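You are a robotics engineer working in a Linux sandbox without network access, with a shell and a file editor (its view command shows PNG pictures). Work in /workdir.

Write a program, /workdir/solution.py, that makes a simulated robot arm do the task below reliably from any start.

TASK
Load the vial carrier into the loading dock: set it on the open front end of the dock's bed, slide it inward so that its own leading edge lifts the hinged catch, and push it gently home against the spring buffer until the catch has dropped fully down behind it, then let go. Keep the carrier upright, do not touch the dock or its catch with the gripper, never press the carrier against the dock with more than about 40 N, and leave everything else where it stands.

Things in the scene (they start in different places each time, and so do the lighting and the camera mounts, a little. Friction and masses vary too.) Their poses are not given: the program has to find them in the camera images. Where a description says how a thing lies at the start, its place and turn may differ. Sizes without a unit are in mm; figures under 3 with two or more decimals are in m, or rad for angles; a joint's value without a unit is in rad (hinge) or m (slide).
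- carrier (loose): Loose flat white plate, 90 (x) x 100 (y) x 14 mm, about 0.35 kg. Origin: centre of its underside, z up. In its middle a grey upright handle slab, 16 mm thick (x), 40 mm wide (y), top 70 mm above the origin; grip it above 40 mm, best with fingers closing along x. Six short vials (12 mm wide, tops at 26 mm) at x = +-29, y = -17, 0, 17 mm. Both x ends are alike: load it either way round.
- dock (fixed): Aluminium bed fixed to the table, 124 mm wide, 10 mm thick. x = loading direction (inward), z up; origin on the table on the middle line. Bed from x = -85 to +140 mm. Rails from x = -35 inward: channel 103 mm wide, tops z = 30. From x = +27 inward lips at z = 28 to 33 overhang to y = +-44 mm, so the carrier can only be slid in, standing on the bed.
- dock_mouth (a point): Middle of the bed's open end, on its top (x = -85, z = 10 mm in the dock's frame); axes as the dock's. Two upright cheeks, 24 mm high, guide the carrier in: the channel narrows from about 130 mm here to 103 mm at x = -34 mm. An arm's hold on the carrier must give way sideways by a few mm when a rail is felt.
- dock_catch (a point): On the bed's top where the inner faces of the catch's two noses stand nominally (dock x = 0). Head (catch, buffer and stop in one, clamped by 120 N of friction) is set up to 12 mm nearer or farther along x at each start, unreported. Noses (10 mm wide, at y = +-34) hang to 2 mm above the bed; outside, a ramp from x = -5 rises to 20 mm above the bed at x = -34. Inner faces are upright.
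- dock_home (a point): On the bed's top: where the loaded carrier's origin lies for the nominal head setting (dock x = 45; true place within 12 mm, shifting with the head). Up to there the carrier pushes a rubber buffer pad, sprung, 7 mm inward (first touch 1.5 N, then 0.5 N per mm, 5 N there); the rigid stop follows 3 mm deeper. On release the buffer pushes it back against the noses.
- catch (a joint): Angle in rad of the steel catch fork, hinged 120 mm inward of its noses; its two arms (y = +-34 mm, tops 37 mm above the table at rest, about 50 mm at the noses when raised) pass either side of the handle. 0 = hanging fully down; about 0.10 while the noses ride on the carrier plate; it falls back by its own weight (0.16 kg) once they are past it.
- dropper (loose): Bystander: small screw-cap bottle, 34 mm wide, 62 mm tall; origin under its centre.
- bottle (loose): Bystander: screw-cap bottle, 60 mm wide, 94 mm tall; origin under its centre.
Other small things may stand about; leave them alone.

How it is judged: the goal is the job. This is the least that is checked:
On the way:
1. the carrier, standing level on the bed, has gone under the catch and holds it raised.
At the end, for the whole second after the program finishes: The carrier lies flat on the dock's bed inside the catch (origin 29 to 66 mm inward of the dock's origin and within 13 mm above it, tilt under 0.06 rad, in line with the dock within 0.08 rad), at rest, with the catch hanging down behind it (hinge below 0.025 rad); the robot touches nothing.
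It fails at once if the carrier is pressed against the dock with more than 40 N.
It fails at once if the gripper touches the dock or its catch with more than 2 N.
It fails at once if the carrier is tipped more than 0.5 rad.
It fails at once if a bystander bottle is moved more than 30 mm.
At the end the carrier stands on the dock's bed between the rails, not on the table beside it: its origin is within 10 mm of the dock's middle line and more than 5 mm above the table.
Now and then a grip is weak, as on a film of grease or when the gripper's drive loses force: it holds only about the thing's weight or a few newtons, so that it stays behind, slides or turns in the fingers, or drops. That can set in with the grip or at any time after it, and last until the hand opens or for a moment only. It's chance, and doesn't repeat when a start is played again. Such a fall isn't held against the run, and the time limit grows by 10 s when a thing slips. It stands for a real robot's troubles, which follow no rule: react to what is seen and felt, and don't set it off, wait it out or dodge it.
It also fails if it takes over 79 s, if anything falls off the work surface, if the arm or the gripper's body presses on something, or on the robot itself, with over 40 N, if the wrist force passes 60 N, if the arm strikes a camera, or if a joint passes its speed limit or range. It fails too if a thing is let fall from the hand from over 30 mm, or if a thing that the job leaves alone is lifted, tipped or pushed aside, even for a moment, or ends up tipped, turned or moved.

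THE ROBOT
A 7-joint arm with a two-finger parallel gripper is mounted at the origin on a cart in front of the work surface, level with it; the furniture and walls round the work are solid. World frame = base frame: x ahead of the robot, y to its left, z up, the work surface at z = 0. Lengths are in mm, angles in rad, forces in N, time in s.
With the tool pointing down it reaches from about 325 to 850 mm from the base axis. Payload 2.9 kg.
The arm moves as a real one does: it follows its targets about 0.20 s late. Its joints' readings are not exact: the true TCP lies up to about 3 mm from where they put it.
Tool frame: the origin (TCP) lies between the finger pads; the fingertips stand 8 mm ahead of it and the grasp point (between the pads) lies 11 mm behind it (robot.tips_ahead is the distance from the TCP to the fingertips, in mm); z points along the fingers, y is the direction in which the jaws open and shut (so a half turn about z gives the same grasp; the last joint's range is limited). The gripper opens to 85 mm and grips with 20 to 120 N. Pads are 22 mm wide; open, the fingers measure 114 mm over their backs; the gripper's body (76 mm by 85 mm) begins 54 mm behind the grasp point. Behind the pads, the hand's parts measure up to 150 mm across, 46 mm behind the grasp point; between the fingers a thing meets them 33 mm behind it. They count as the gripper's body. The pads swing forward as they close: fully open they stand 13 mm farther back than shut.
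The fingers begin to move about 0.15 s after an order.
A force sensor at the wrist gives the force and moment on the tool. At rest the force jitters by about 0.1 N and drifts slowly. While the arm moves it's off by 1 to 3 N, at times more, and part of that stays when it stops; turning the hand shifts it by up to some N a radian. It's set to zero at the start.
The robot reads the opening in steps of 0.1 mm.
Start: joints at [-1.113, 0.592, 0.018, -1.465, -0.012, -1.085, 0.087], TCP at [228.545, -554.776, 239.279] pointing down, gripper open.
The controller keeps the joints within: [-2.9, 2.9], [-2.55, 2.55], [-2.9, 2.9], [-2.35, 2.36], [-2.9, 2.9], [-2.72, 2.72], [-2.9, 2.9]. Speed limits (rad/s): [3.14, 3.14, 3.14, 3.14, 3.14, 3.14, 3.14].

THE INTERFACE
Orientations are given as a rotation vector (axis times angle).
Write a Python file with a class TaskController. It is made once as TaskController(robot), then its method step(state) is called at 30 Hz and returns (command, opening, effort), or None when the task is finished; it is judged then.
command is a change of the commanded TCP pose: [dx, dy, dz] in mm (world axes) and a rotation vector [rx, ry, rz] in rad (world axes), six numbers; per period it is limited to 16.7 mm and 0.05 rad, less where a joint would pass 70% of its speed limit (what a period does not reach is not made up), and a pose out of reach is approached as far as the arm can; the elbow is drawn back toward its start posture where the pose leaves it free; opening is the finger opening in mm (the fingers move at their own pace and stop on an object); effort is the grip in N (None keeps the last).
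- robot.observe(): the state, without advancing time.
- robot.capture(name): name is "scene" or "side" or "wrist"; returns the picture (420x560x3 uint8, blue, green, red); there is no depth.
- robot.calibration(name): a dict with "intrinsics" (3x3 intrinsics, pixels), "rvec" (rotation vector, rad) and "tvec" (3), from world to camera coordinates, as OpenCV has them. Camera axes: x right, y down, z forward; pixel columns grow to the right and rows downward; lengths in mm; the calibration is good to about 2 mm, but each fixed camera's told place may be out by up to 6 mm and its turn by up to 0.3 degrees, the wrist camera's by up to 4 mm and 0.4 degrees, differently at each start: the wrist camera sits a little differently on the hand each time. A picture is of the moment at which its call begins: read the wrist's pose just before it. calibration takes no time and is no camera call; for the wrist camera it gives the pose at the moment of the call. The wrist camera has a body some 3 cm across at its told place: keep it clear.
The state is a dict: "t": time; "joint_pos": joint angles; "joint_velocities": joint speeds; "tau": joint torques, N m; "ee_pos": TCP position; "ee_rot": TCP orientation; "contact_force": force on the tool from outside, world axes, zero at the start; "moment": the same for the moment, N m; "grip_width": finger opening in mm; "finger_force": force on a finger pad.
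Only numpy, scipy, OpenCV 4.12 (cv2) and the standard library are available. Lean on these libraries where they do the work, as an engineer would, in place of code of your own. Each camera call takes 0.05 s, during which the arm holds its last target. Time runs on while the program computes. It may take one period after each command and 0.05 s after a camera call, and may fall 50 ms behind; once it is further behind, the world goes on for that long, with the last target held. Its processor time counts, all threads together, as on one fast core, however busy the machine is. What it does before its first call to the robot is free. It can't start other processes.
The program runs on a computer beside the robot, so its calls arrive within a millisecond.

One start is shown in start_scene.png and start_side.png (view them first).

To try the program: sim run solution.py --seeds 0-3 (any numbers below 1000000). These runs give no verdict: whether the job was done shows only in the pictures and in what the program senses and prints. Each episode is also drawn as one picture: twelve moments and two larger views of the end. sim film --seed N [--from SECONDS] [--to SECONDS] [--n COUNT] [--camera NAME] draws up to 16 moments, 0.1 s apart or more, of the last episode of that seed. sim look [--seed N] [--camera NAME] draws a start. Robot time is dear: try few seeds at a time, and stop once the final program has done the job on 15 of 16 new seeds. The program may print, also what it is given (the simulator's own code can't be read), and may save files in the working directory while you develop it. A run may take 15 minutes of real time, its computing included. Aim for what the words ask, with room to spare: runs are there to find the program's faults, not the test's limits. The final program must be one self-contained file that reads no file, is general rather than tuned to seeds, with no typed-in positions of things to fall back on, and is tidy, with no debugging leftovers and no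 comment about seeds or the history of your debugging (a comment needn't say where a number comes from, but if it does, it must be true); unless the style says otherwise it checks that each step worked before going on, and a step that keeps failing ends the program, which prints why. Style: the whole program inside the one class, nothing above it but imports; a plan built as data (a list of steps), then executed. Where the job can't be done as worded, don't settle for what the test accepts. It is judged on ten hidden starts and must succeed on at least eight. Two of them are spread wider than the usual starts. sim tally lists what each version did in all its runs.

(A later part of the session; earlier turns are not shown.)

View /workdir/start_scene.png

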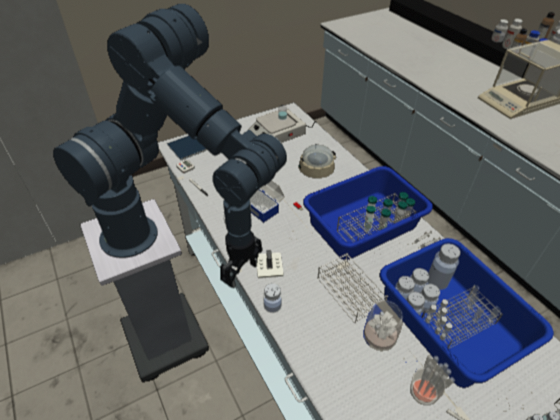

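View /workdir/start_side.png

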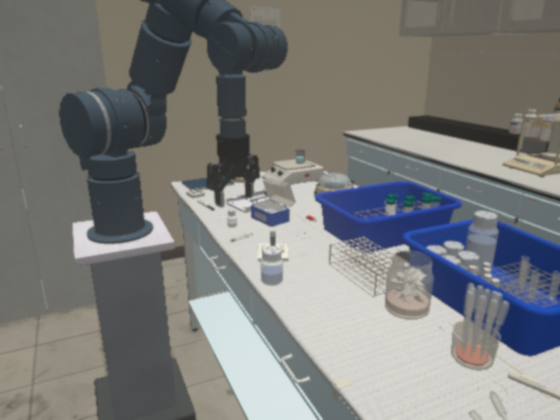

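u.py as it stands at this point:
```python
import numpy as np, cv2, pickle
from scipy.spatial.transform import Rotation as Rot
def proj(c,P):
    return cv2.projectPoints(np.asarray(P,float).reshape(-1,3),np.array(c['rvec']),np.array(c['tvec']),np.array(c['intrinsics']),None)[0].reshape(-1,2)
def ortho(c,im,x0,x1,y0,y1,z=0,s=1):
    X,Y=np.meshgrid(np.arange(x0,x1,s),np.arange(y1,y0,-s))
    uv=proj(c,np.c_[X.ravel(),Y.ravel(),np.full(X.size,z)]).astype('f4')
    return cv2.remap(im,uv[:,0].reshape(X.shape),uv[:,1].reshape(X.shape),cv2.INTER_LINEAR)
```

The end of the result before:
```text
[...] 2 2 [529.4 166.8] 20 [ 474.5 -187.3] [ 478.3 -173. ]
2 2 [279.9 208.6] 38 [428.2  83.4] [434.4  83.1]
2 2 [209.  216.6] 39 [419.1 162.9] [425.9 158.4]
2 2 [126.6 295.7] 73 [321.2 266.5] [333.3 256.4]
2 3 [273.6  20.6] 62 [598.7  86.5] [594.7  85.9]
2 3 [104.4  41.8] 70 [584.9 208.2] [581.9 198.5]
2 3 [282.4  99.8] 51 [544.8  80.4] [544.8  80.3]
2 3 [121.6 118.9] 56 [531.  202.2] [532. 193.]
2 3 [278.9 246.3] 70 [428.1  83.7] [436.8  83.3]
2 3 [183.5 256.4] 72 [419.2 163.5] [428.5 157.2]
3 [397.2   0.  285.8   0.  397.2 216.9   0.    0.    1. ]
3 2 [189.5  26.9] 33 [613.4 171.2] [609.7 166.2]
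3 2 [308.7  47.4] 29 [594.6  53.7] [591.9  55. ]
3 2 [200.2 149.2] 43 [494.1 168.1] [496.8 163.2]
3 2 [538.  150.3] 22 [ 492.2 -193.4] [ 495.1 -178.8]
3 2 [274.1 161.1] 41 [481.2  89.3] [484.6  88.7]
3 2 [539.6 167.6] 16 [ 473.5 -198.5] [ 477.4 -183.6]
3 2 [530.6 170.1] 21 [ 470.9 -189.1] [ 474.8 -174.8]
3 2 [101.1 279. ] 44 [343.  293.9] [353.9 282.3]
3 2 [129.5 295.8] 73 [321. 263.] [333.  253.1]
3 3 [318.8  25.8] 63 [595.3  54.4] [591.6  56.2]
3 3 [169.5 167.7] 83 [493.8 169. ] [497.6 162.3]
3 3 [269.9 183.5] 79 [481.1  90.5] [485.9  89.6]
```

```bash
cd /workdir; cat > a2.py <<'E'
from u import *
import glob
from scipy.optimize import least_squares
F=sorted(glob.glob('d/p1_*'))
W=[[d for d in pickle.load(open(f,'rb')) if d[0]=='wrist'] for f in F]
S=np.array([[90,-56.5,33.3],[90,56.5,33.3],[40,-56.5,33.3],[40,56.5,33.3],[-70,-40,10],[-70,40,10]])
uv=np.array([[273.6,20.6],[104.4,41.8],[282.4,99.8],[121.6,118.9],[278.9,246.3],[183.5,256.4]])
c,im=W[2][3][2:]
T=lambda q,P:Rot.from_euler('z',q[3]).apply(P)+q[:3]
r=least_squares(lambda q:(proj(c,T(q,S))-uv).ravel(),[500,100,0,0]);print(r.x,r.fun.round(2));q=r.x
o=[]
for z in (10,37):
    X,Y=np.meshgrid(np.arange(-100,140,.2),np.arange(75,-75,-.2))
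    m=proj(c,T(q,np.c_[X.ravel(),Y.ravel(),np.full(X.size,z)])).astype('f4')
    i=cv2.convertScaleAbs(cv2.remap(im,m[:,0].reshape(X.shape),m[:,1].reshape(X.shape),cv2.INTER_CUBIC),alpha=1.7)
    for x in range(-100,140,10):
        cv2.putText(i,str(x),((x+100)*5-10,12),0,.4,(0,0,255))
        for y in range(-70,80,10): cv2.circle(i,((x+100)*5,(75-y)*5),1,(0,0,255),-1)
    o.append(i)
cv2.imwrite('m.png',np.vstack(o))
E
python3 a2.py
```

View /workdir/m.png

```text
[4.97709692e+02 1.30721258e+02 6.20602284e+00 1.12941130e-01] [ 1.59  0.12 -1.75  0.48  1.71  1.54 -1.21  1.9   0.6  -2.63 -1.04 -2.24]
```

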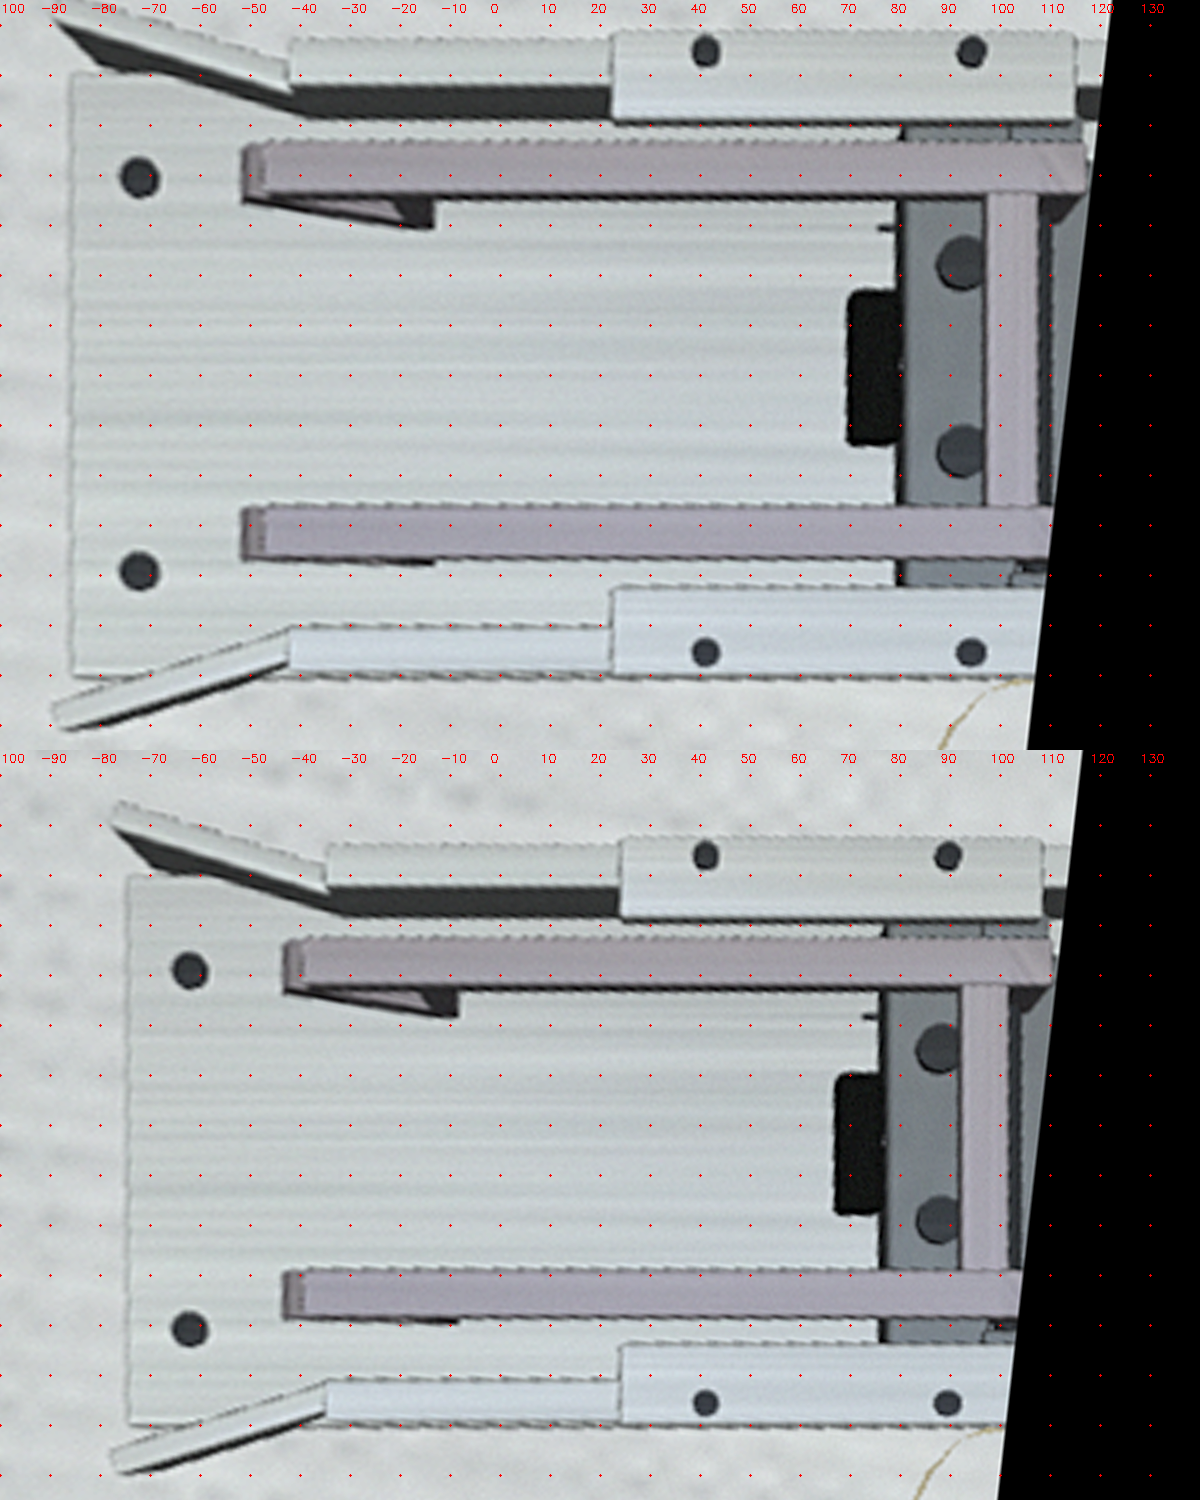

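```bash
cd /workdir; cat > a3.py <<'E'
from u import *
import glob
from scipy.optimize import least_squares
F=sorted(glob.glob('d/p1_*'))
W=[[d for d in pickle.load(open(f,'rb')) if d[0]=='wrist'] for f in F]
uv=[np.array([[276.4,44.4],[157.6,59.1],[282.6,99.6],[168.3,113.3],[279.9,208.6],[209,216.6]]),np.array([[273.6,20.6],[104.4,41.8],[282.4,99.8],[121.6,118.9],[278.9,246.3],[183.5,256.4]])]
T=lambda q,P:Rot.from_euler('z',q[3]).apply(P)+q[:3]
def S(m): return np.array([[m[0],-m[2],m[3]],[m[0],m[2],m[3]],[m[1],-m[2],m[3]],[m[1],m[2],m[3]],[-70,-40,10],[-70,40,10]])
r=least_squares(lambda q:np.r_[[(proj(W[2][2+j][2],T(q,S(q[4:])))-uv[j]).ravel() for j in (0,1)]].ravel(),[500,100,0,0,95,45,56,33]);print(r.x,r.fun.round(2));q=r.x
c,im=W[2][3][2:]
o=[]
for z in (10,37):
    X,Y=np.meshgrid(np.arange(-100,140,.2),np.arange(75,-75,-.2))
    m=proj(c,T(q,np.c_[X.ravel(),Y.ravel(),np.full(X.size,z)])).astype('f4')
    i=cv2.convertScaleAbs(cv2.remap(im,m[:,0].reshape(X.shape),m[:,1].reshape(X.shape),cv2.INTER_CUBIC),alpha=1.7)
    for x in range(-100,140,10):
        cv2.putText(i,str(x),((x+100)*5-10,12),0,.4,(0,0,255))
        for y in range(-70,80,10): cv2.circle(i,((x+100)*5,(75-y)*5),1,(0,0,255),-1)
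    o.append(i)
cv2.imwrite('m.png',np.vstack(o))
E
python3 a3.py
```

View /workdir/m.png

```text
[4.93753441e+02 1.31074625e+02 1.62962630e+00 1.12481007e-01
 9.48429910e+01 4.49913433e+01 5.63526442e+01 3.33536802e+01] [-0.32  0.02  0.02 -0.03 -0.33 -0.02 -0.26 -0.07 -0.09 -0.04 -0.33 -0.11
  0.21  0.06  0.   -0.05  0.21  0.06  0.11  0.02  0.23 -0.03  0.2   0.12]
```

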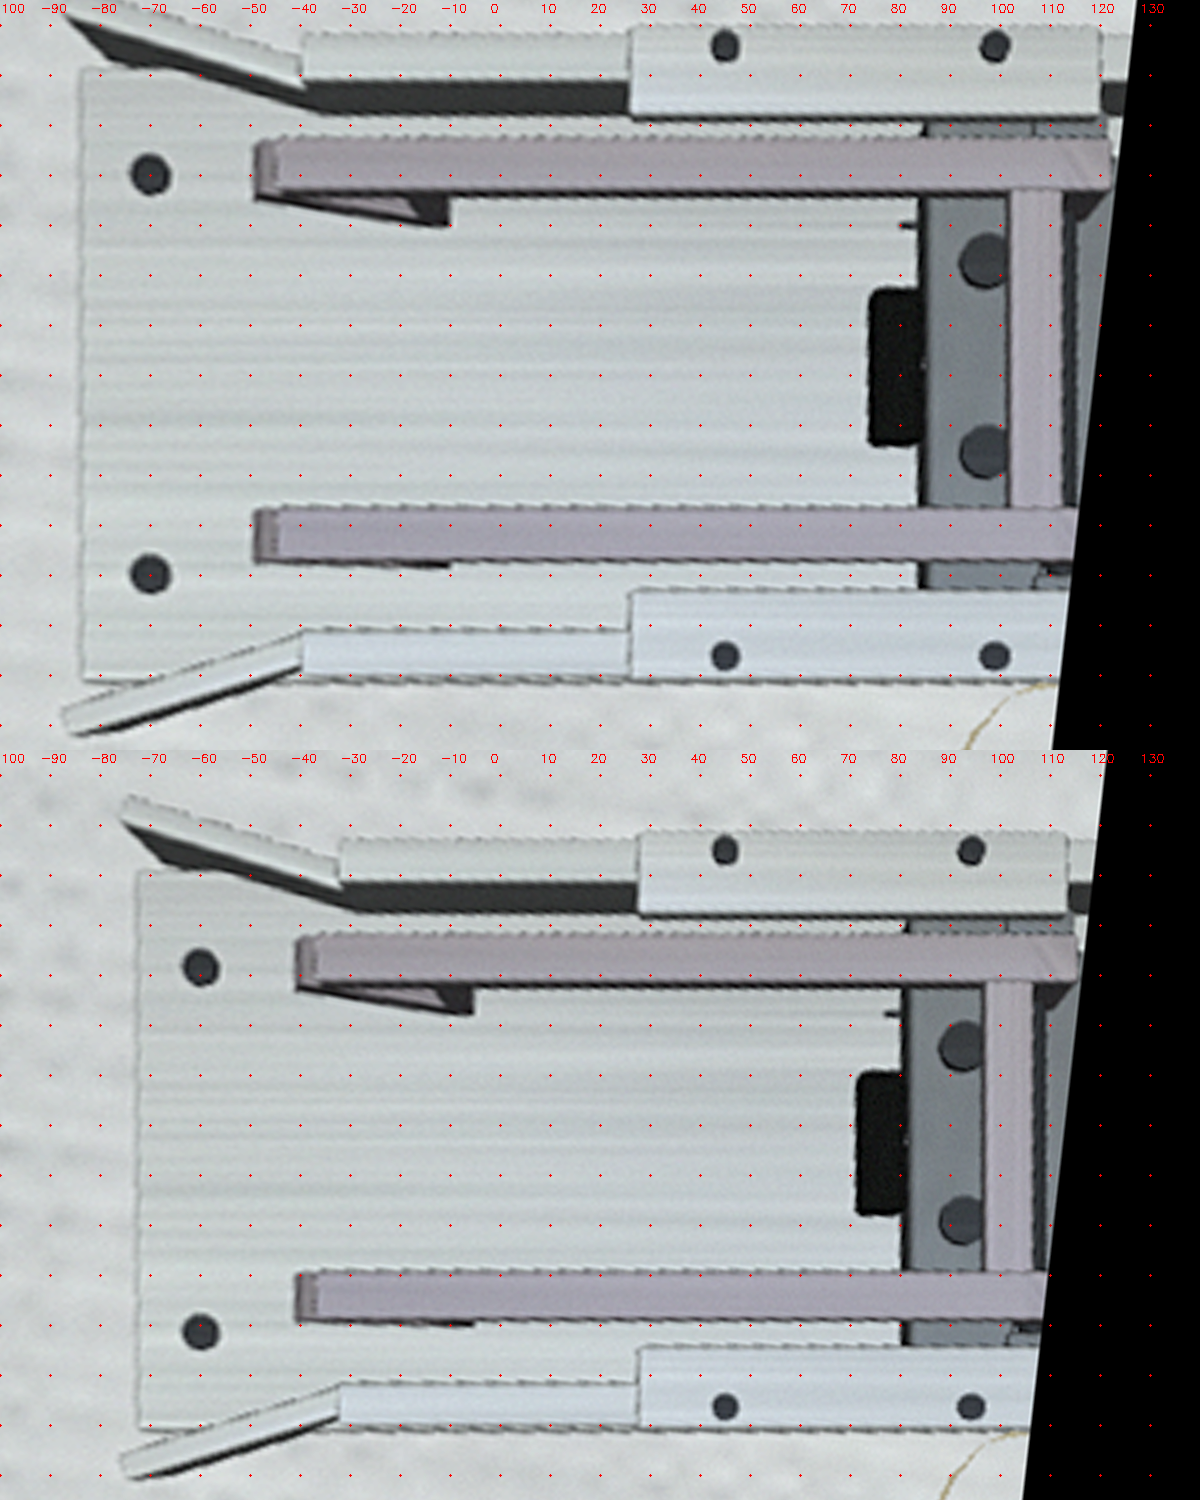

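```bash
cd /workdir; cat > vis.py <<'E'
import itertools

import cv2
import numpy as np
from scipy import ndimage
from scipy.optimize import least_squares
from scipy.spatial.transform import Rotation


class Vision:
    PLATE = (45.0, 50.0, 0.0, 14.0)
    FLANGE = (11.0, 23.0, 14.0, 16.0)
    HANDLE = (8.0, 20.0, 14.0, 70.0)
    SCREWS = np.array([[-71, -40.2, 10.2], [-71, 40.2, 10.2], [44.5, -56.6, 33.4],
                       [44.5, 56.6, 33.4], [94.5, -56.6, 33.4], [94.5, 56.6, 33.4]])

    @staticmethod
    def pose(xyz=(0, 0, 0), rotvec=(0, 0, 0)):
        T = np.eye(4)
        T[:3, :3] = Rotation.from_rotvec(np.array(rotvec, float)).as_matrix()
        T[:3, 3] = xyz
        return T

    @staticmethod
    def apply(T, points):
        return np.asarray(points, float) @ T[:3, :3].T + T[:3, 3]

    def project(self, view, T, points):
        p = self.apply(view["extrinsics"] @ T, points) @ view["K"].T
        return p[..., :2] / p[..., 2:]

    def unproject(self, view, pixels, z):
        camera = np.linalg.inv(view["extrinsics"])
        pixels = np.atleast_2d(pixels)
        rays = np.c_[pixels, np.ones(len(pixels))] @ (camera[:3, :3] @ np.linalg.inv(view["K"])).T
        return camera[:3, 3] + rays * (z - camera[2, 3]) / rays[:, 2:]

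    @staticmethod
    def sample(image, pixels):
        maps = pixels.astype(np.float32)
        return cv2.remap(image, maps[..., 0], maps[..., 1], cv2.INTER_LINEAR,
                         borderMode=cv2.BORDER_REPLICATE)

    @staticmethod
    def corners(box):
        x, y, z0, z1 = box
        return np.array(list(itertools.product((-x, x), (-y, y), (z0, z1))))

    def dark_blobs(self, view, window, ratio):
        grey = cv2.cvtColor(view["image"], cv2.COLOR_BGR2GRAY)
        dark = grey < ratio * cv2.medianBlur(grey, window)
        return cv2.connectedComponentsWithStats(dark.astype(np.uint8))

    def detect_dock(self, view):
        _, _, stats, centres = self.dark_blobs(view, 31, 0.65)
        w, h, area = stats[:, 2:].T
        dots = centres[(area > 10) & (area < 250) & (area > 0.55 * w * h)
                       & (np.maximum(w, h) < 1.5 * np.minimum(w, h))]
        if len(dots) < 4:
            return None
        on_bed = self.unproject(view, dots, self.SCREWS[0, 2])
        on_lip = self.unproject(view, dots, self.SCREWS[2, 2])
        best = None
        for right, left in itertools.permutations(on_bed, 2):
            across = left - right
            if abs(np.linalg.norm(across) - 2 * self.SCREWS[1, 1]) > 4:
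                continue
            T = self.pose(rotvec=(0, 0, np.arctan2(-across[0], across[1])))
            T[:3, 3] = (left + right) / 2 - self.apply(T, self.SCREWS[:2].mean(0))
            screws = self.apply(T, self.SCREWS)
            gaps = np.linalg.norm(screws[:, None] - np.array([on_bed] * 2 + [on_lip] * 4), axis=2)
            seen = gaps.min(1) < 7
            if seen.sum() < 4:
                continue
            pixels = dots[gaps.argmin(1)[seen]]
            moved = lambda q: T @ self.pose(q[:3], (0, 0, q[3]))
            fit = least_squares(lambda q: (self.project(view, moved(q), self.SCREWS[seen]) - pixels).ravel(), np.zeros(4))
            error = np.abs(fit.fun).max()
            if error < 1.5 and (best is None or (seen.sum(), -error) > best[0]):
                best = (seen.sum(), -error), moved(fit.x)
        return best and (best[1], best[0])

    def carrier_edges(self, view, T, held):
        """Visible outline points of the carrier: place, outward direction, sign of the step."""
        eye = np.linalg.inv(view["extrinsics"] @ T)[:3, 3]
        hull = cv2.convexHull(self.project(view, T, self.corners(self.HANDLE)).astype(np.float32))
        rows = []
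        for box in (self.PLATE,) if held else (self.PLATE, self.FLANGE, self.HANDLE):
            for axis, side in itertools.product((0, 1), (-1, 1)):
                out, along = np.eye(3)[axis] * side, np.eye(3)[1 - axis]
                middle = out * box[axis] + (0, 0, box[3])
                facing = (eye - middle) @ out > 0.03 * eye[2]
                if box is self.PLATE:
                    sign = -1 if facing else 0
                elif box is self.HANDLE and facing:
                    continue
                else:
                    sign = 1
                reach = box[1 - axis] - 3
                for s in np.linspace(-reach, reach, int(reach / 1.5)):
                    point = middle + s * along
                    pixel = self.project(view, T, point)
                    if box is self.HANDLE or cv2.pointPolygonTest(hull, tuple(pixel), True) < -1.5:
                        rows.append(np.r_[point, out, along, sign, box is self.PLATE])
        rows = np.array(rows)
        return rows[:, :3], rows[:, 3:6], rows[:, 6:9], rows[:, 9], rows[:, 10] > 0

    def match_edges(self, view, T, points, outs, alongs, signs, reach):
        pixels = self.project(view, T, points)
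        normals = (self.project(view, T, points + alongs) - pixels) @ [[0, 1], [-1, 0]]
        normals *= np.sign(np.sum(normals * (self.project(view, T, points + outs) - pixels), 1))[:, None]
        normals /= np.linalg.norm(normals, axis=1)[:, None]
        offsets = np.arange(-reach - 2, reach + 2.1, 0.5)
        lines = pixels[:, None] + offsets[:, None] * normals[:, None]
        tangents = (normals @ [[0, 1], [-1, 0]])[:, None]
        image = view["image"].astype(np.float32)
        profile = np.mean([self.sample(image, lines + k * tangents) for k in (-2, -1, 0, 1, 2)], 0)
        slope = ndimage.gaussian_filter1d(profile, 1.5, axis=1, order=1)[:, 4:-4] / np.median(image)
        offsets = offsets[4:-4]
        bright = slope.mean(2)
        strength = np.linalg.norm(slope, axis=2) + 2 * np.linalg.norm(slope - bright[..., None], axis=2)
        strength *= signs[:, None] * bright >= 0
        best = np.argmax(np.sqrt(strength) * np.exp(-0.5 * (offsets / reach) ** 2), 1)
        peak = strength[np.arange(len(best)), best]
        near = np.abs(np.arange(len(offsets)) - best[:, None]) <= 3
        weight = near * np.maximum(strength - 0.5 * peak[:, None], 0) + 1e-9
        shift = weight @ offsets / weight.sum(1)
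        inside = np.all((pixels > 3) & (pixels < np.array(image.shape[1::-1]) - 4), 1)
        return pixels + shift[:, None] * normals, normals, inside & (peak > 0.02)

    def fit_carrier(self, view, start, spread, held=False, reaches=(8, 5, 3, 2)):
        q = np.zeros(6)
        moved = lambda q: start @ self.pose(q[:3], q[3:])
        for reach in reaches:
            points, outs, alongs, signs, plate = self.carrier_edges(view, moved(q), held)
            pixels, normals, found = self.match_edges(view, moved(q), points, outs, alongs, signs, reach)
            miss = lambda q: np.sum((self.project(view, moved(q), points) - pixels) * normals, 1)
            q = least_squares(lambda q: np.r_[miss(q)[found], q / spread], q, loss="cauchy",
                              f_scale=reach / 4, x_scale=spread, max_nfev=12).x
        good = found & (np.abs(miss(q)) < 1.0)
        self.dbg = pixels, good, self.project(view, moved(q), points)
        return moved(q), good[plate].mean(), good.mean()

    def detect_carrier(self, view):
        count, labels, stats, centres = self.dark_blobs(view, 101, 0.7)
        solid = [self.corners(self.FLANGE), self.corners(self.HANDLE)]
        best = None
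        for i in range(1, count):
            middle = self.unproject(view, centres[i], 35)[0] * (1, 1, 0)
            scale = view["K"][0, 0] / self.apply(view["extrinsics"], middle + (0, 0, 35))[2]
            if not 600 < stats[i, 4] / scale ** 2 < 3500:
                continue
            blob = labels == i
            guesses = []
            for yaw in np.arange(0, np.pi, np.pi / 36):
                T = self.pose(middle, (0, 0, yaw))
                for _ in range(2):
                    mask = np.zeros(blob.shape, np.uint8)
                    for box in solid:
                        cv2.fillConvexPoly(mask, cv2.convexHull(self.project(view, T, box).round().astype(np.int32)), 1)
                    m = cv2.moments(mask, True)
                    if m["m00"]:
                        a, b = self.unproject(view, [centres[i], (m["m10"] / m["m00"], m["m01"] / m["m00"])], 35)
                        T[:3, 3] += a - b
                both = np.count_nonzero(mask & blob)
                guesses.append((both / (m["m00"] + stats[i, 4] - both), T))
            overlap, T = max(guesses, key=lambda g: g[0])
            if overlap < 0.6:
                continue
            T, plate, score = self.fit_carrier(view, T, np.array([10, 10, 4, .02, .02, .2]))
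            print('   cand', middle.round(), round(overlap, 2), round(plate, 2), round(score, 2))
            if best is None or score > best[1]:
                best = T, score, self.dbg
        return best
E
cat > t1.py <<'E'
from u import *
from vis import Vision
import glob,time
np.set_printoptions(suppress=True,precision=3)
V=Vision()
def mk(c,im): return dict(image=im,K=c['intrinsics'],extrinsics=V.pose(c['tvec'],c['rvec']))
def show(T): return T[:3,3].round(1),Rot.from_matrix(T[:3,:3]).as_euler('xyz').round(3)
def draw(v,dbg,size=500):
    px,good,m=dbg; c=m.mean(0); k=size/(np.ptp(m,axis=0).max()+30)
    A=np.array([[k,0,size/2-k*c[0]],[0,k,size/2-k*c[1]]])
    i=cv2.convertScaleAbs(cv2.warpAffine(v['image'],A,(size,size),flags=cv2.INTER_CUBIC),alpha=1.5)
    for p,g in zip(m,good): cv2.circle(i,tuple((A@[*p,1]).round().astype(int)),2,(0,200,0) if g else (0,0,255),-1)
    return i
def sheet(o,n,f='m.png'):
    o=o+[o[0]*0]*(-len(o)%n); cv2.imwrite(f,np.vstack([np.hstack(o[i:i+n]) for i in range(0,len(o),n)]))
if __name__=='__main__':
  o=[]
  for f in sorted(glob.glob('d/p1_*')):
    for d in pickle.load(open(f,'rb')):
        if d[0]!='wrist': continue
        v=mk(*d[2:]); t=time.process_time()
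        r=V.detect_dock(v); 
        if r: print('dock',show(r[0]),r[1])
        r=V.detect_carrier(v)
        if r: print('car',show(r[0]),r[1]); o.append(draw(v,r[2]))
        print(' t',round(time.process_time()-t,2))
  sheet(o,4)
E
python3 t1.py
```

View /workdir/m.png

```text
   cand [ 483. -420.    0.] 0.92 1.0 1.0
car (array([ 481.6, -420.8,  -12.3]), array([-0.001, -0.012,  1.49 ])) 1.0
 t 0.28
dock (array([540.8,  93.6,   0.1]), array([ 0. ,  0. , -0.2])) (np.int64(4), np.float64(-0.11852385610649208))
   cand [ 482. -414.    0.] 0.88 0.73 0.69
car (array([ 480.7, -426.2,  -11. ]), array([-0.   ,  0.011,  1.493])) 0.6911764705882353
 t 0.28
dock (array([539.9,  93.5,  -0.9]), array([ 0.   ,  0.   , -0.197])) (np.int64(5), np.float64(-0.129318938457601))
 t 0.17
dock (array([539.8,  93.5,  -0.5]), array([ 0.   ,  0.   , -0.197])) (np.int64(4), np.float64(-0.1307350174843691))
 t 0.11
   cand [ 452. -377.    0.] 0.9 1.0 0.99
car (array([ 451. , -377.3,   -9.4]), array([ 0.002, -0.001,  2.676])) 0.9868421052631579
 t 0.25
   cand [ 450. -380.    0.] 0.9 1.0 0.94
car (array([ 450.1, -381.5,   -8.2]), array([ 0.009, -0.001,  2.674])) 0.9430379746835443
 t 0.26
 t 0.17
 t 0.08
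   cand [ 419. -389.    0.] 0.82 1.0 0.99
car (array([ 417.7, -389.3,  -11.2]), array([-0.   , -0.003,  2.774])) 0.9935064935064936
 t 0.3
dock (array([495.4, 131.1,   0.2]), array([0.   , 0.   , 0.111])) (np.int64(4), np.float64(-0.24801133448693236))
   cand [ 418. -393.    0.] 0.91 0.99 0.97
car (array([ 416.5, -394.3,   -9.2]), array([0.012, 0.001, 2.775])) 0.9726027397260274
 t 0.26
dock (array([494.3, 131.1,   0.2]), array([0.   , 0.   , 0.113])) (np.int64(6), np.float64(-0.18185317372299892))
 t 0.24
dock (array([494.3, 131.5,   0.1]), array([0.   , 0.   , 0.112])) (np.int64(6), np.float64(-0.1312770906920946))
 t 0.17
   cand [ 397. -472.    0.] 0.88 1.0 1.0
car (array([ 395.2, -471.8,  -10.8]), array([-0.003, -0.002,  1.015])) 1.0
 t 0.26
 t 0.26
dock (array([557.3, 117.9,  -3.3]), array([ 0.   ,  0.   , -0.159])) (np.int64(4), np.float64(-0.14345496780467215))
 t 0.23
 t 0.11
```

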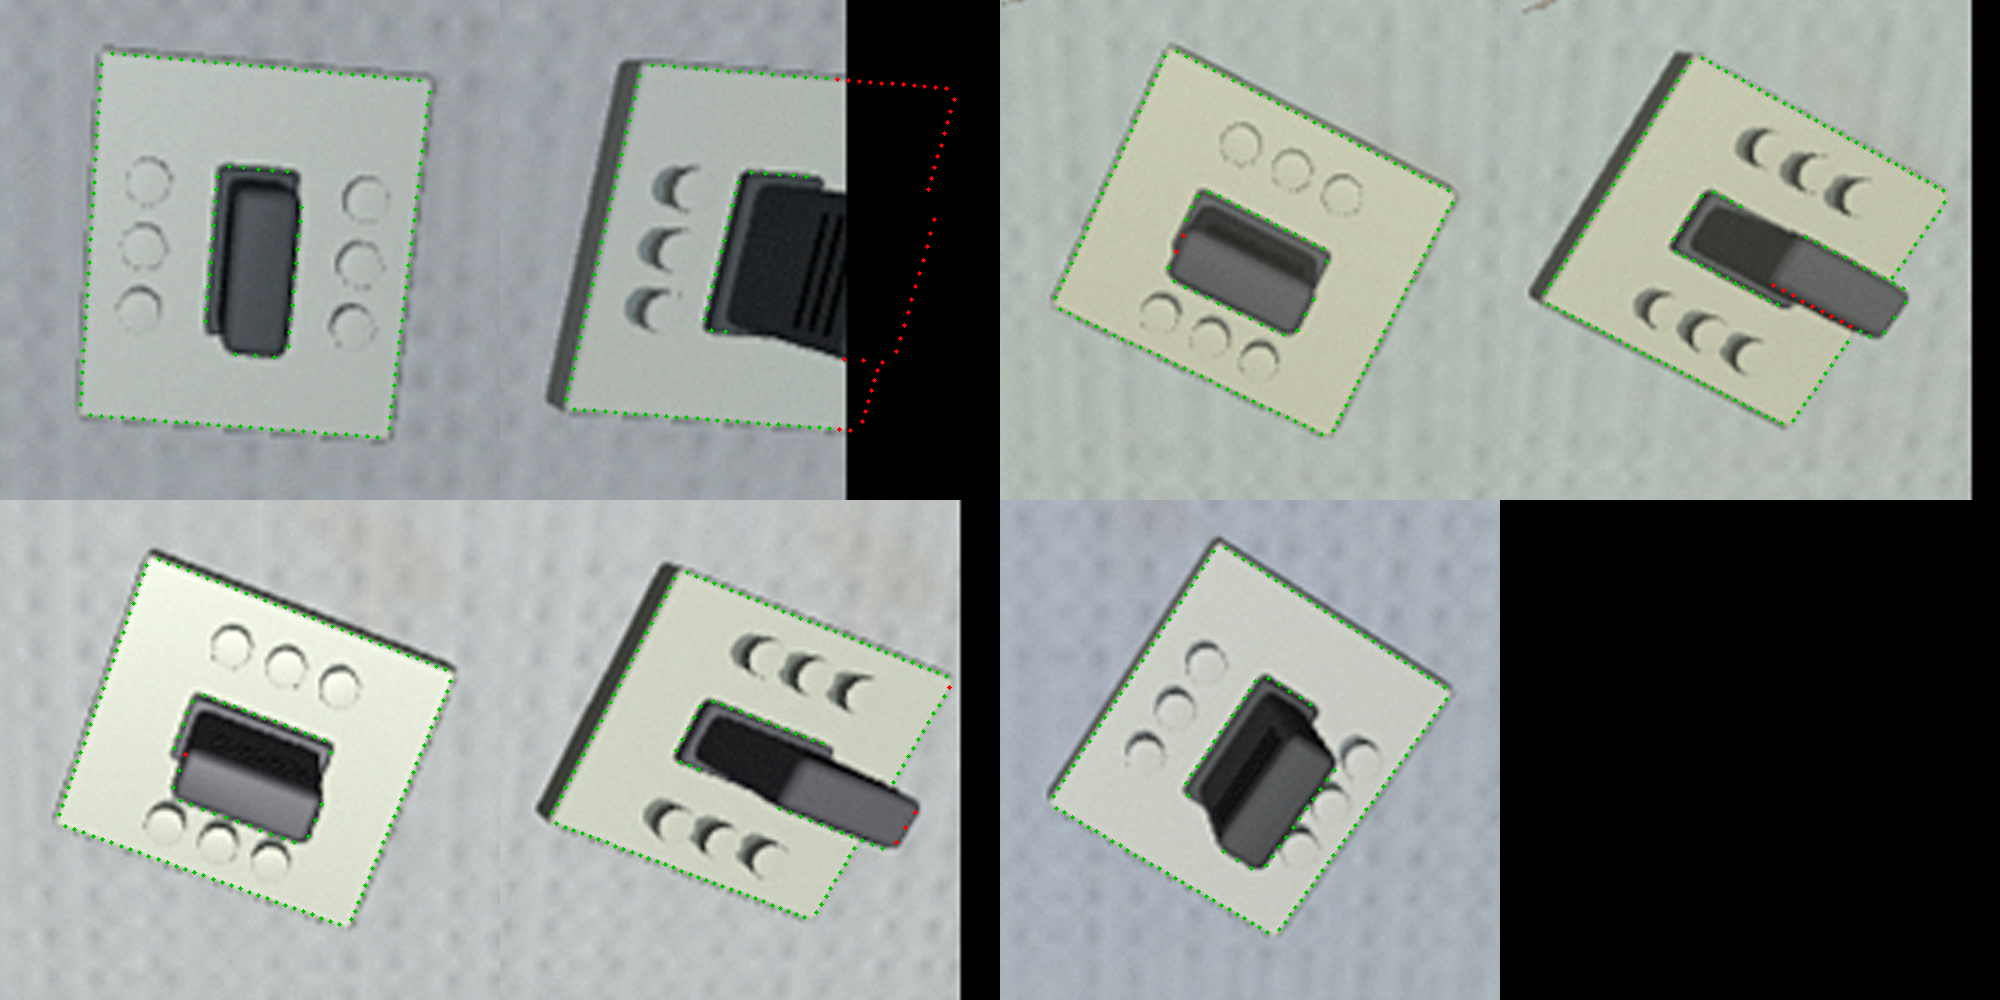

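```bash
cd /workdir; sed -i 's/PLATE = (45.0, 50.0/PLATE = (44.0, 49.0/' vis.py; cat vis.py > p2.py; cat >> p2.py <<'E'

import pickle,time
np.set_printoptions(suppress=True,precision=3)
def show(T): return T[:3,3].round(1),Rotation.from_matrix(T[:3,:3]).as_euler('xyz').round(3)
class TaskController(Vision):
    def __init__(self, robot):
        self.robot=robot; self.state=robot.observe(); self.aim=self.tool(); self.opening=85; self.effort=60
        self.program=self.run(); self.V=[]; self.L=[]; self.tag=''
    def tool(self): return self.pose(self.state['ee_pos'],self.state['ee_rot'])
    def step(self,state):
        self.state=state
        c=next(self.program,None)
        if c is None:
            pickle.dump((self.V,self.L,self.dock),open('d/p2_%d.pkl'%time.time_ns(),'wb')); return None
        self.L.append((self.tag,state,c)); return c,self.opening,self.effort
    def look(self,tag):
        self.state=self.robot.observe(); c=self.robot.calibration('wrist')
        v=dict(image=self.robot.capture('wrist'),K=c['intrinsics'],extrinsics=self.pose(c['tvec'],c['rvec']),tool=self.tool(),tag=tag,t=self.state['t'])
        self.V.append(v); return v
    @staticmethod
    def gap(a,b): return np.r_[b[:3,3]-a[:3,3],Rotation.from_matrix(b[:3,:3]@a[:3,:3].T).as_rotvec()]
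    def down(self,xyz,yaw): return self.pose(xyz,(0,0,yaw))@self.pose(rotvec=(np.pi,0,0))
    def hold(self,s):
        for _ in range(round(s*30)): yield np.zeros(6)
    def move(self,goal,speed=250,trim=0):
        d=self.gap(self.aim,goal)
        n=int(30*max(np.linalg.norm(d[:3])/speed,np.linalg.norm(d[3:])/0.85,.4))+1
        u=np.linspace(0,1,n+1)
        for k in np.diff(u*u*(3-2*u)): yield d*k
        self.aim=goal
        yield from self.hold(.45)
        for _ in range(trim):
            e=self.gap(self.tool(),goal); print('  trim',e)
            for k in range(3): yield e/3
            yield from self.hold(.45)
        print('%.1f'%self.state['t'],self.tag,'err',self.gap(self.tool(),goal),self.state['contact_force'],self.state['grip_width'],self.state['finger_force'])
    def force(self): return np.r_[self.state['contact_force'],self.state['moment']]
    def run(self):
        yield from self.move(self.down((470,-400,300),-.7))
        C=self.detect_carrier(self.look('survey'))[0]; print(show(C))
        yield from self.move(self.down((580,100,300),0))
        D=self.detect_dock(self.look('survey'))[0]; print(show(D))
        dy=np.arctan2(D[1,0],D[0,0]); psi=dy-np.pi/2
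        yield from self.move(self.down(self.apply(D,(10,0,0))*(1,1,0)+(0,0,170),psi))
        D=self.detect_dock(self.look('dock'))[0]; print(show(D)); self.dock=D
        dy=np.arctan2(D[1,0],D[0,0]); psi=dy-np.pi/2
        yaw=lambda C:(np.arctan2(C[1,1],C[0,1])+1.3+np.pi/2)%np.pi-np.pi/2-1.3
        yield from self.move(self.down((*C[:2,3],170),yaw(C)),trim=1)
        C,a,b=self.fit_carrier(self.look('above'),C,np.array([10,10,4,.02,.02,.2]),reaches=(12,6,3,2)); print(show(C),a,b)
        self.opening=45
        yield from self.move(self.down((*C[:2,3],100),yaw(C)),trim=1); self.look('near')
        self.tag='descend'
        yield from self.move(self.down((*C[:2,3],52),yaw(C)),speed=80,trim=1); self.look('open')
        self.opening=0; self.tag='close'
        yield from self.hold(1.2); self.look('closed'); g=self.tool()
        self.tag='lift'
        yield from self.move(self.down((*C[:2,3],67),yaw(C)),speed=80); self.look('lifted')
        yield from self.move(self.down((*C[:2,3],162),yaw(C)),speed=150); self.look('high')
        self.tag='carry'
        p=self.apply(D,(-102,0,0))[:2]
        yield from self.move(self.down((*p,162),psi),trim=1); self.look('over')
        self.tag='lower'
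        yield from self.move(self.down((*p,g[2,3]+16),psi),speed=100,trim=2); self.look('hover')
        F0=self.force(); self.tag='touch'
        for _ in range(120):
            if (self.force()-F0)[2]>3: break
            yield np.array([0,0,-4/30,0,0,0])
        yield from self.hold(.5); print('touch',self.tool()[2,3]-g[2,3],self.force()-F0); self.look('touch')
        self.tag='slide'; R=D[:3,:3]; Di=np.linalg.inv(D); nxt=-80
        dead=lambda v,b:v-np.clip(v,-b,b)
        for _ in range(600):
            w=self.force()-F0; f=R.T@w[:3]; x=self.apply(Di,self.state['ee_pos'])
            if f[0]<-13 or x[0]>65 or np.linalg.norm(f)>22: break
            if x[0]>nxt: nxt+=15 if x[0]<15 else 4; self.look('slide')
            v=np.array([20 if x[0]<15 else 6,.3*dead(f[1],2),.3*(f[2]-4)])
            yield np.r_[R@v,0,0,0]/30
        self.tag='home'
        yield from self.hold(.6); self.look('home'); print(self.apply(Di,self.state['ee_pos']),R.T@(self.force()-F0)[:3])
        for _ in range(10): yield np.r_[R@[-.2,0,0],0,0,0]
        yield from self.hold(.6); self.look('eased'); print(self.apply(Di,self.state['ee_pos']),R.T@(self.force()-F0)[:3])
        self.opening=40; self.tag='release'
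        yield from self.hold(.8); self.look('released')
        self.aim=self.tool()
        yield from self.move(self.pose((0,0,110))@self.aim,speed=120); self.look('final')
E
sim run p2.py --seeds 1-2
```

```text
seed 1: stopped at 20.27 s: the force at the wrist passed 60 N (20.27 s, 0.18 s of it while the program computed)
  peaks (forces smoothed over 0.04 s; joint_speed as a share of its limit): {'wrist_N': 60.88, 'joint_speed': 0.58}
  printed:
    1.7  err [-1.522  2.529 -2.043  0.005  0.005 -0.001] [ 0.419  0.914 -0.186] 85.02600000000001 0.0
       cand [ 453. -376.    0.] 0.88 1.0 1.0
    (array([ 453.7, -376.7,   -0.7]), array([-0.007, -0.011,  2.675]))
    4.4  err [-1.141  5.311 -3.051  0.006  0.009  0.   ] [0.532 0.416 0.27 ] 85.02600000000001 0.0
    (array([593. , 110.5,  -1.4]), array([0.   , 0.   , 0.314]))
    6.5  err [-0.059  2.802 -1.973  0.007 -0.001  0.002] [ 0.181 -0.03   0.07 ] 85.02600000000001 0.0
    (array([595.2, 111.5,  -1.3]), array([0.   , 0.   , 0.315]))
      trim [-0.739  2.951 -2.075  0.006 -0.003  0.   ]
    9.6  err [ 1.763 -0.451  0.43  -0.004 -0.006  0.001] [-1.045  0.419  0.336] 85.02600000000001 0.0
    (array([ 455.8, -377.8,   -1.4]), array([-0.012,  0.005,  2.674])) 1.0 1.0
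      trim [-0.383  1.107 -2.643  0.002  0.002  0.001]
    11.1  err [ 1.132 -0.806  3.062 -0.003 -0.004  0.   ] [-0.579 -0.122  0.01 ] 44.955000000000005 0.0
      trim [ 0.799 -0.61   2.195 -0.002 -0.003  0.   ]
    12.8 descend err [ 1.491 -1.006  3.372 -0.003 -0.005  0.   ] [-0.742 -0.07   0.13 ] 44.955000000000005 0.0
    15.0 lift err [ 1.164 -0.803  0.962 -0.001 -0.001  0.   ] [-0.662 -0.313 -3.333] 14.874 59.613415002822876
    16.2 lift err [ 0.485 -0.102  1.025 -0.001 -0.001  0.   ] [-0.788 -0.382 -3.516] 14.874 59.61346685886383
      trim [-0.687  0.81   0.028  0.002  0.002 -0.002]
    19.2 carry err [ 0.634 -0.818  0.108 -0.002 -0.002  0.002] [-0.028 -0.262 -3.441] 14.097 68.26082825660706
seed 2: ran (31.74 s, 0.24 s of it while the program computed)
  peaks (forces smoothed over 0.04 s; joint_speed as a share of its limit): {'wrist_N': 26.23, 'joint_speed': 0.43}
  printed:
    1.7  err [-1.497  2.51  -2.042  0.005  0.005 -0.001] [ 0.149  0.334 -0.334] 85.02600000000001 0.0
       cand [ 396. -468.    0.] 0.88 1.0 1.0
    (array([ 395.9, -468. ,   -2.5]), array([0.008, 0.006, 1.014]))
    4.5  err [-1.138  5.325 -3.049  0.006  0.009  0.   ] [-0.143  0.304  0.465] 85.02600000000001 0.0
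    (array([557.1, 118.9,  -2.8]), array([ 0.   ,  0.   , -0.161]))
    7.1  err [ 1.648  0.728  0.732  0.007 -0.009 -0.002] [ 0.079  0.357 -0.242] 85.02600000000001 0.0
    (array([556.8, 125.3,  -2.6]), array([ 0.   ,  0.   , -0.162]))
      trim [-1.466  3.626 -2.491  0.007  0.006 -0.004]
    10.6  err [ 1.006  0.206 -0.108 -0.001 -0.001  0.005] [0.164 0.12  0.019] 85.02600000000001 0.0
    (array([ 397.1, -468.4,   -2.9]), array([ 0.012, -0.001,  1.015])) 1.0 1.0
      trim [ 0.554  0.453 -1.613 -0.001  0.     0.005]
    12.1  err [ 0.983 -1.012  1.882 -0.002 -0.002 -0.   ] [ 0.158  0.221 -0.175] 44.955000000000005 0.0
      trim [ 0.689 -0.736  0.923 -0.001 -0.001 -0.   ]
    13.9 descend err [ 1.217 -1.307  1.925 -0.002 -0.002  0.   ] [ 0.155 -0.125 -0.777] 44.955000000000005 0.0
    16.1 lift err [ 0.202 -0.342  1.351 -0.001 -0.001  0.   ] [-0.021  0.395 -3.795] 14.874 59.25870716571808
    17.2 lift err [ 0.917  0.239  1.018  0.001 -0.002  0.001] [ 0.029  0.23  -4.077] 14.874 59.2827969789505
      trim [ 0.279 -3.107 -0.164 -0.003  0.003 -0.005]
    20.8 carry err [ 0.771  3.568  3.409  0.006 -0.008  0.005] [-0.202  0.31  -4.045] 14.874 59.22825515270233
      trim [ 0.093  2.29   0.943  0.    -0.003  0.007]
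      trim [ 1.265  1.414  2.736  0.005 -0.005 -0.003]
    23.4 lower err [-1.581 -0.447 -2.626 -0.002  0.005  0.   ] [-0.074 -0.016 -3.951] 14.874 59.254966378211975
    touch 9.946916604477721 [-3.4    1.73  18.496  0.032  0.552 -0.033]
    [-98.847  -0.028  63.825] [-5.14   2.46  26.587]
    [-98.685  -0.06   63.816] [-5.032  0.829 28.525]
    30.4 release err [-0.047  0.251 -0.132 -0.001  0.001  0.001] [-0.061 -0.072 -0.067] 39.96 0.0
seed 1 drawn, picture: /workdir/pics/film_7_1.png
seed 2 drawn, picture: /workdir/pics/film_7_2.png
2 run
```

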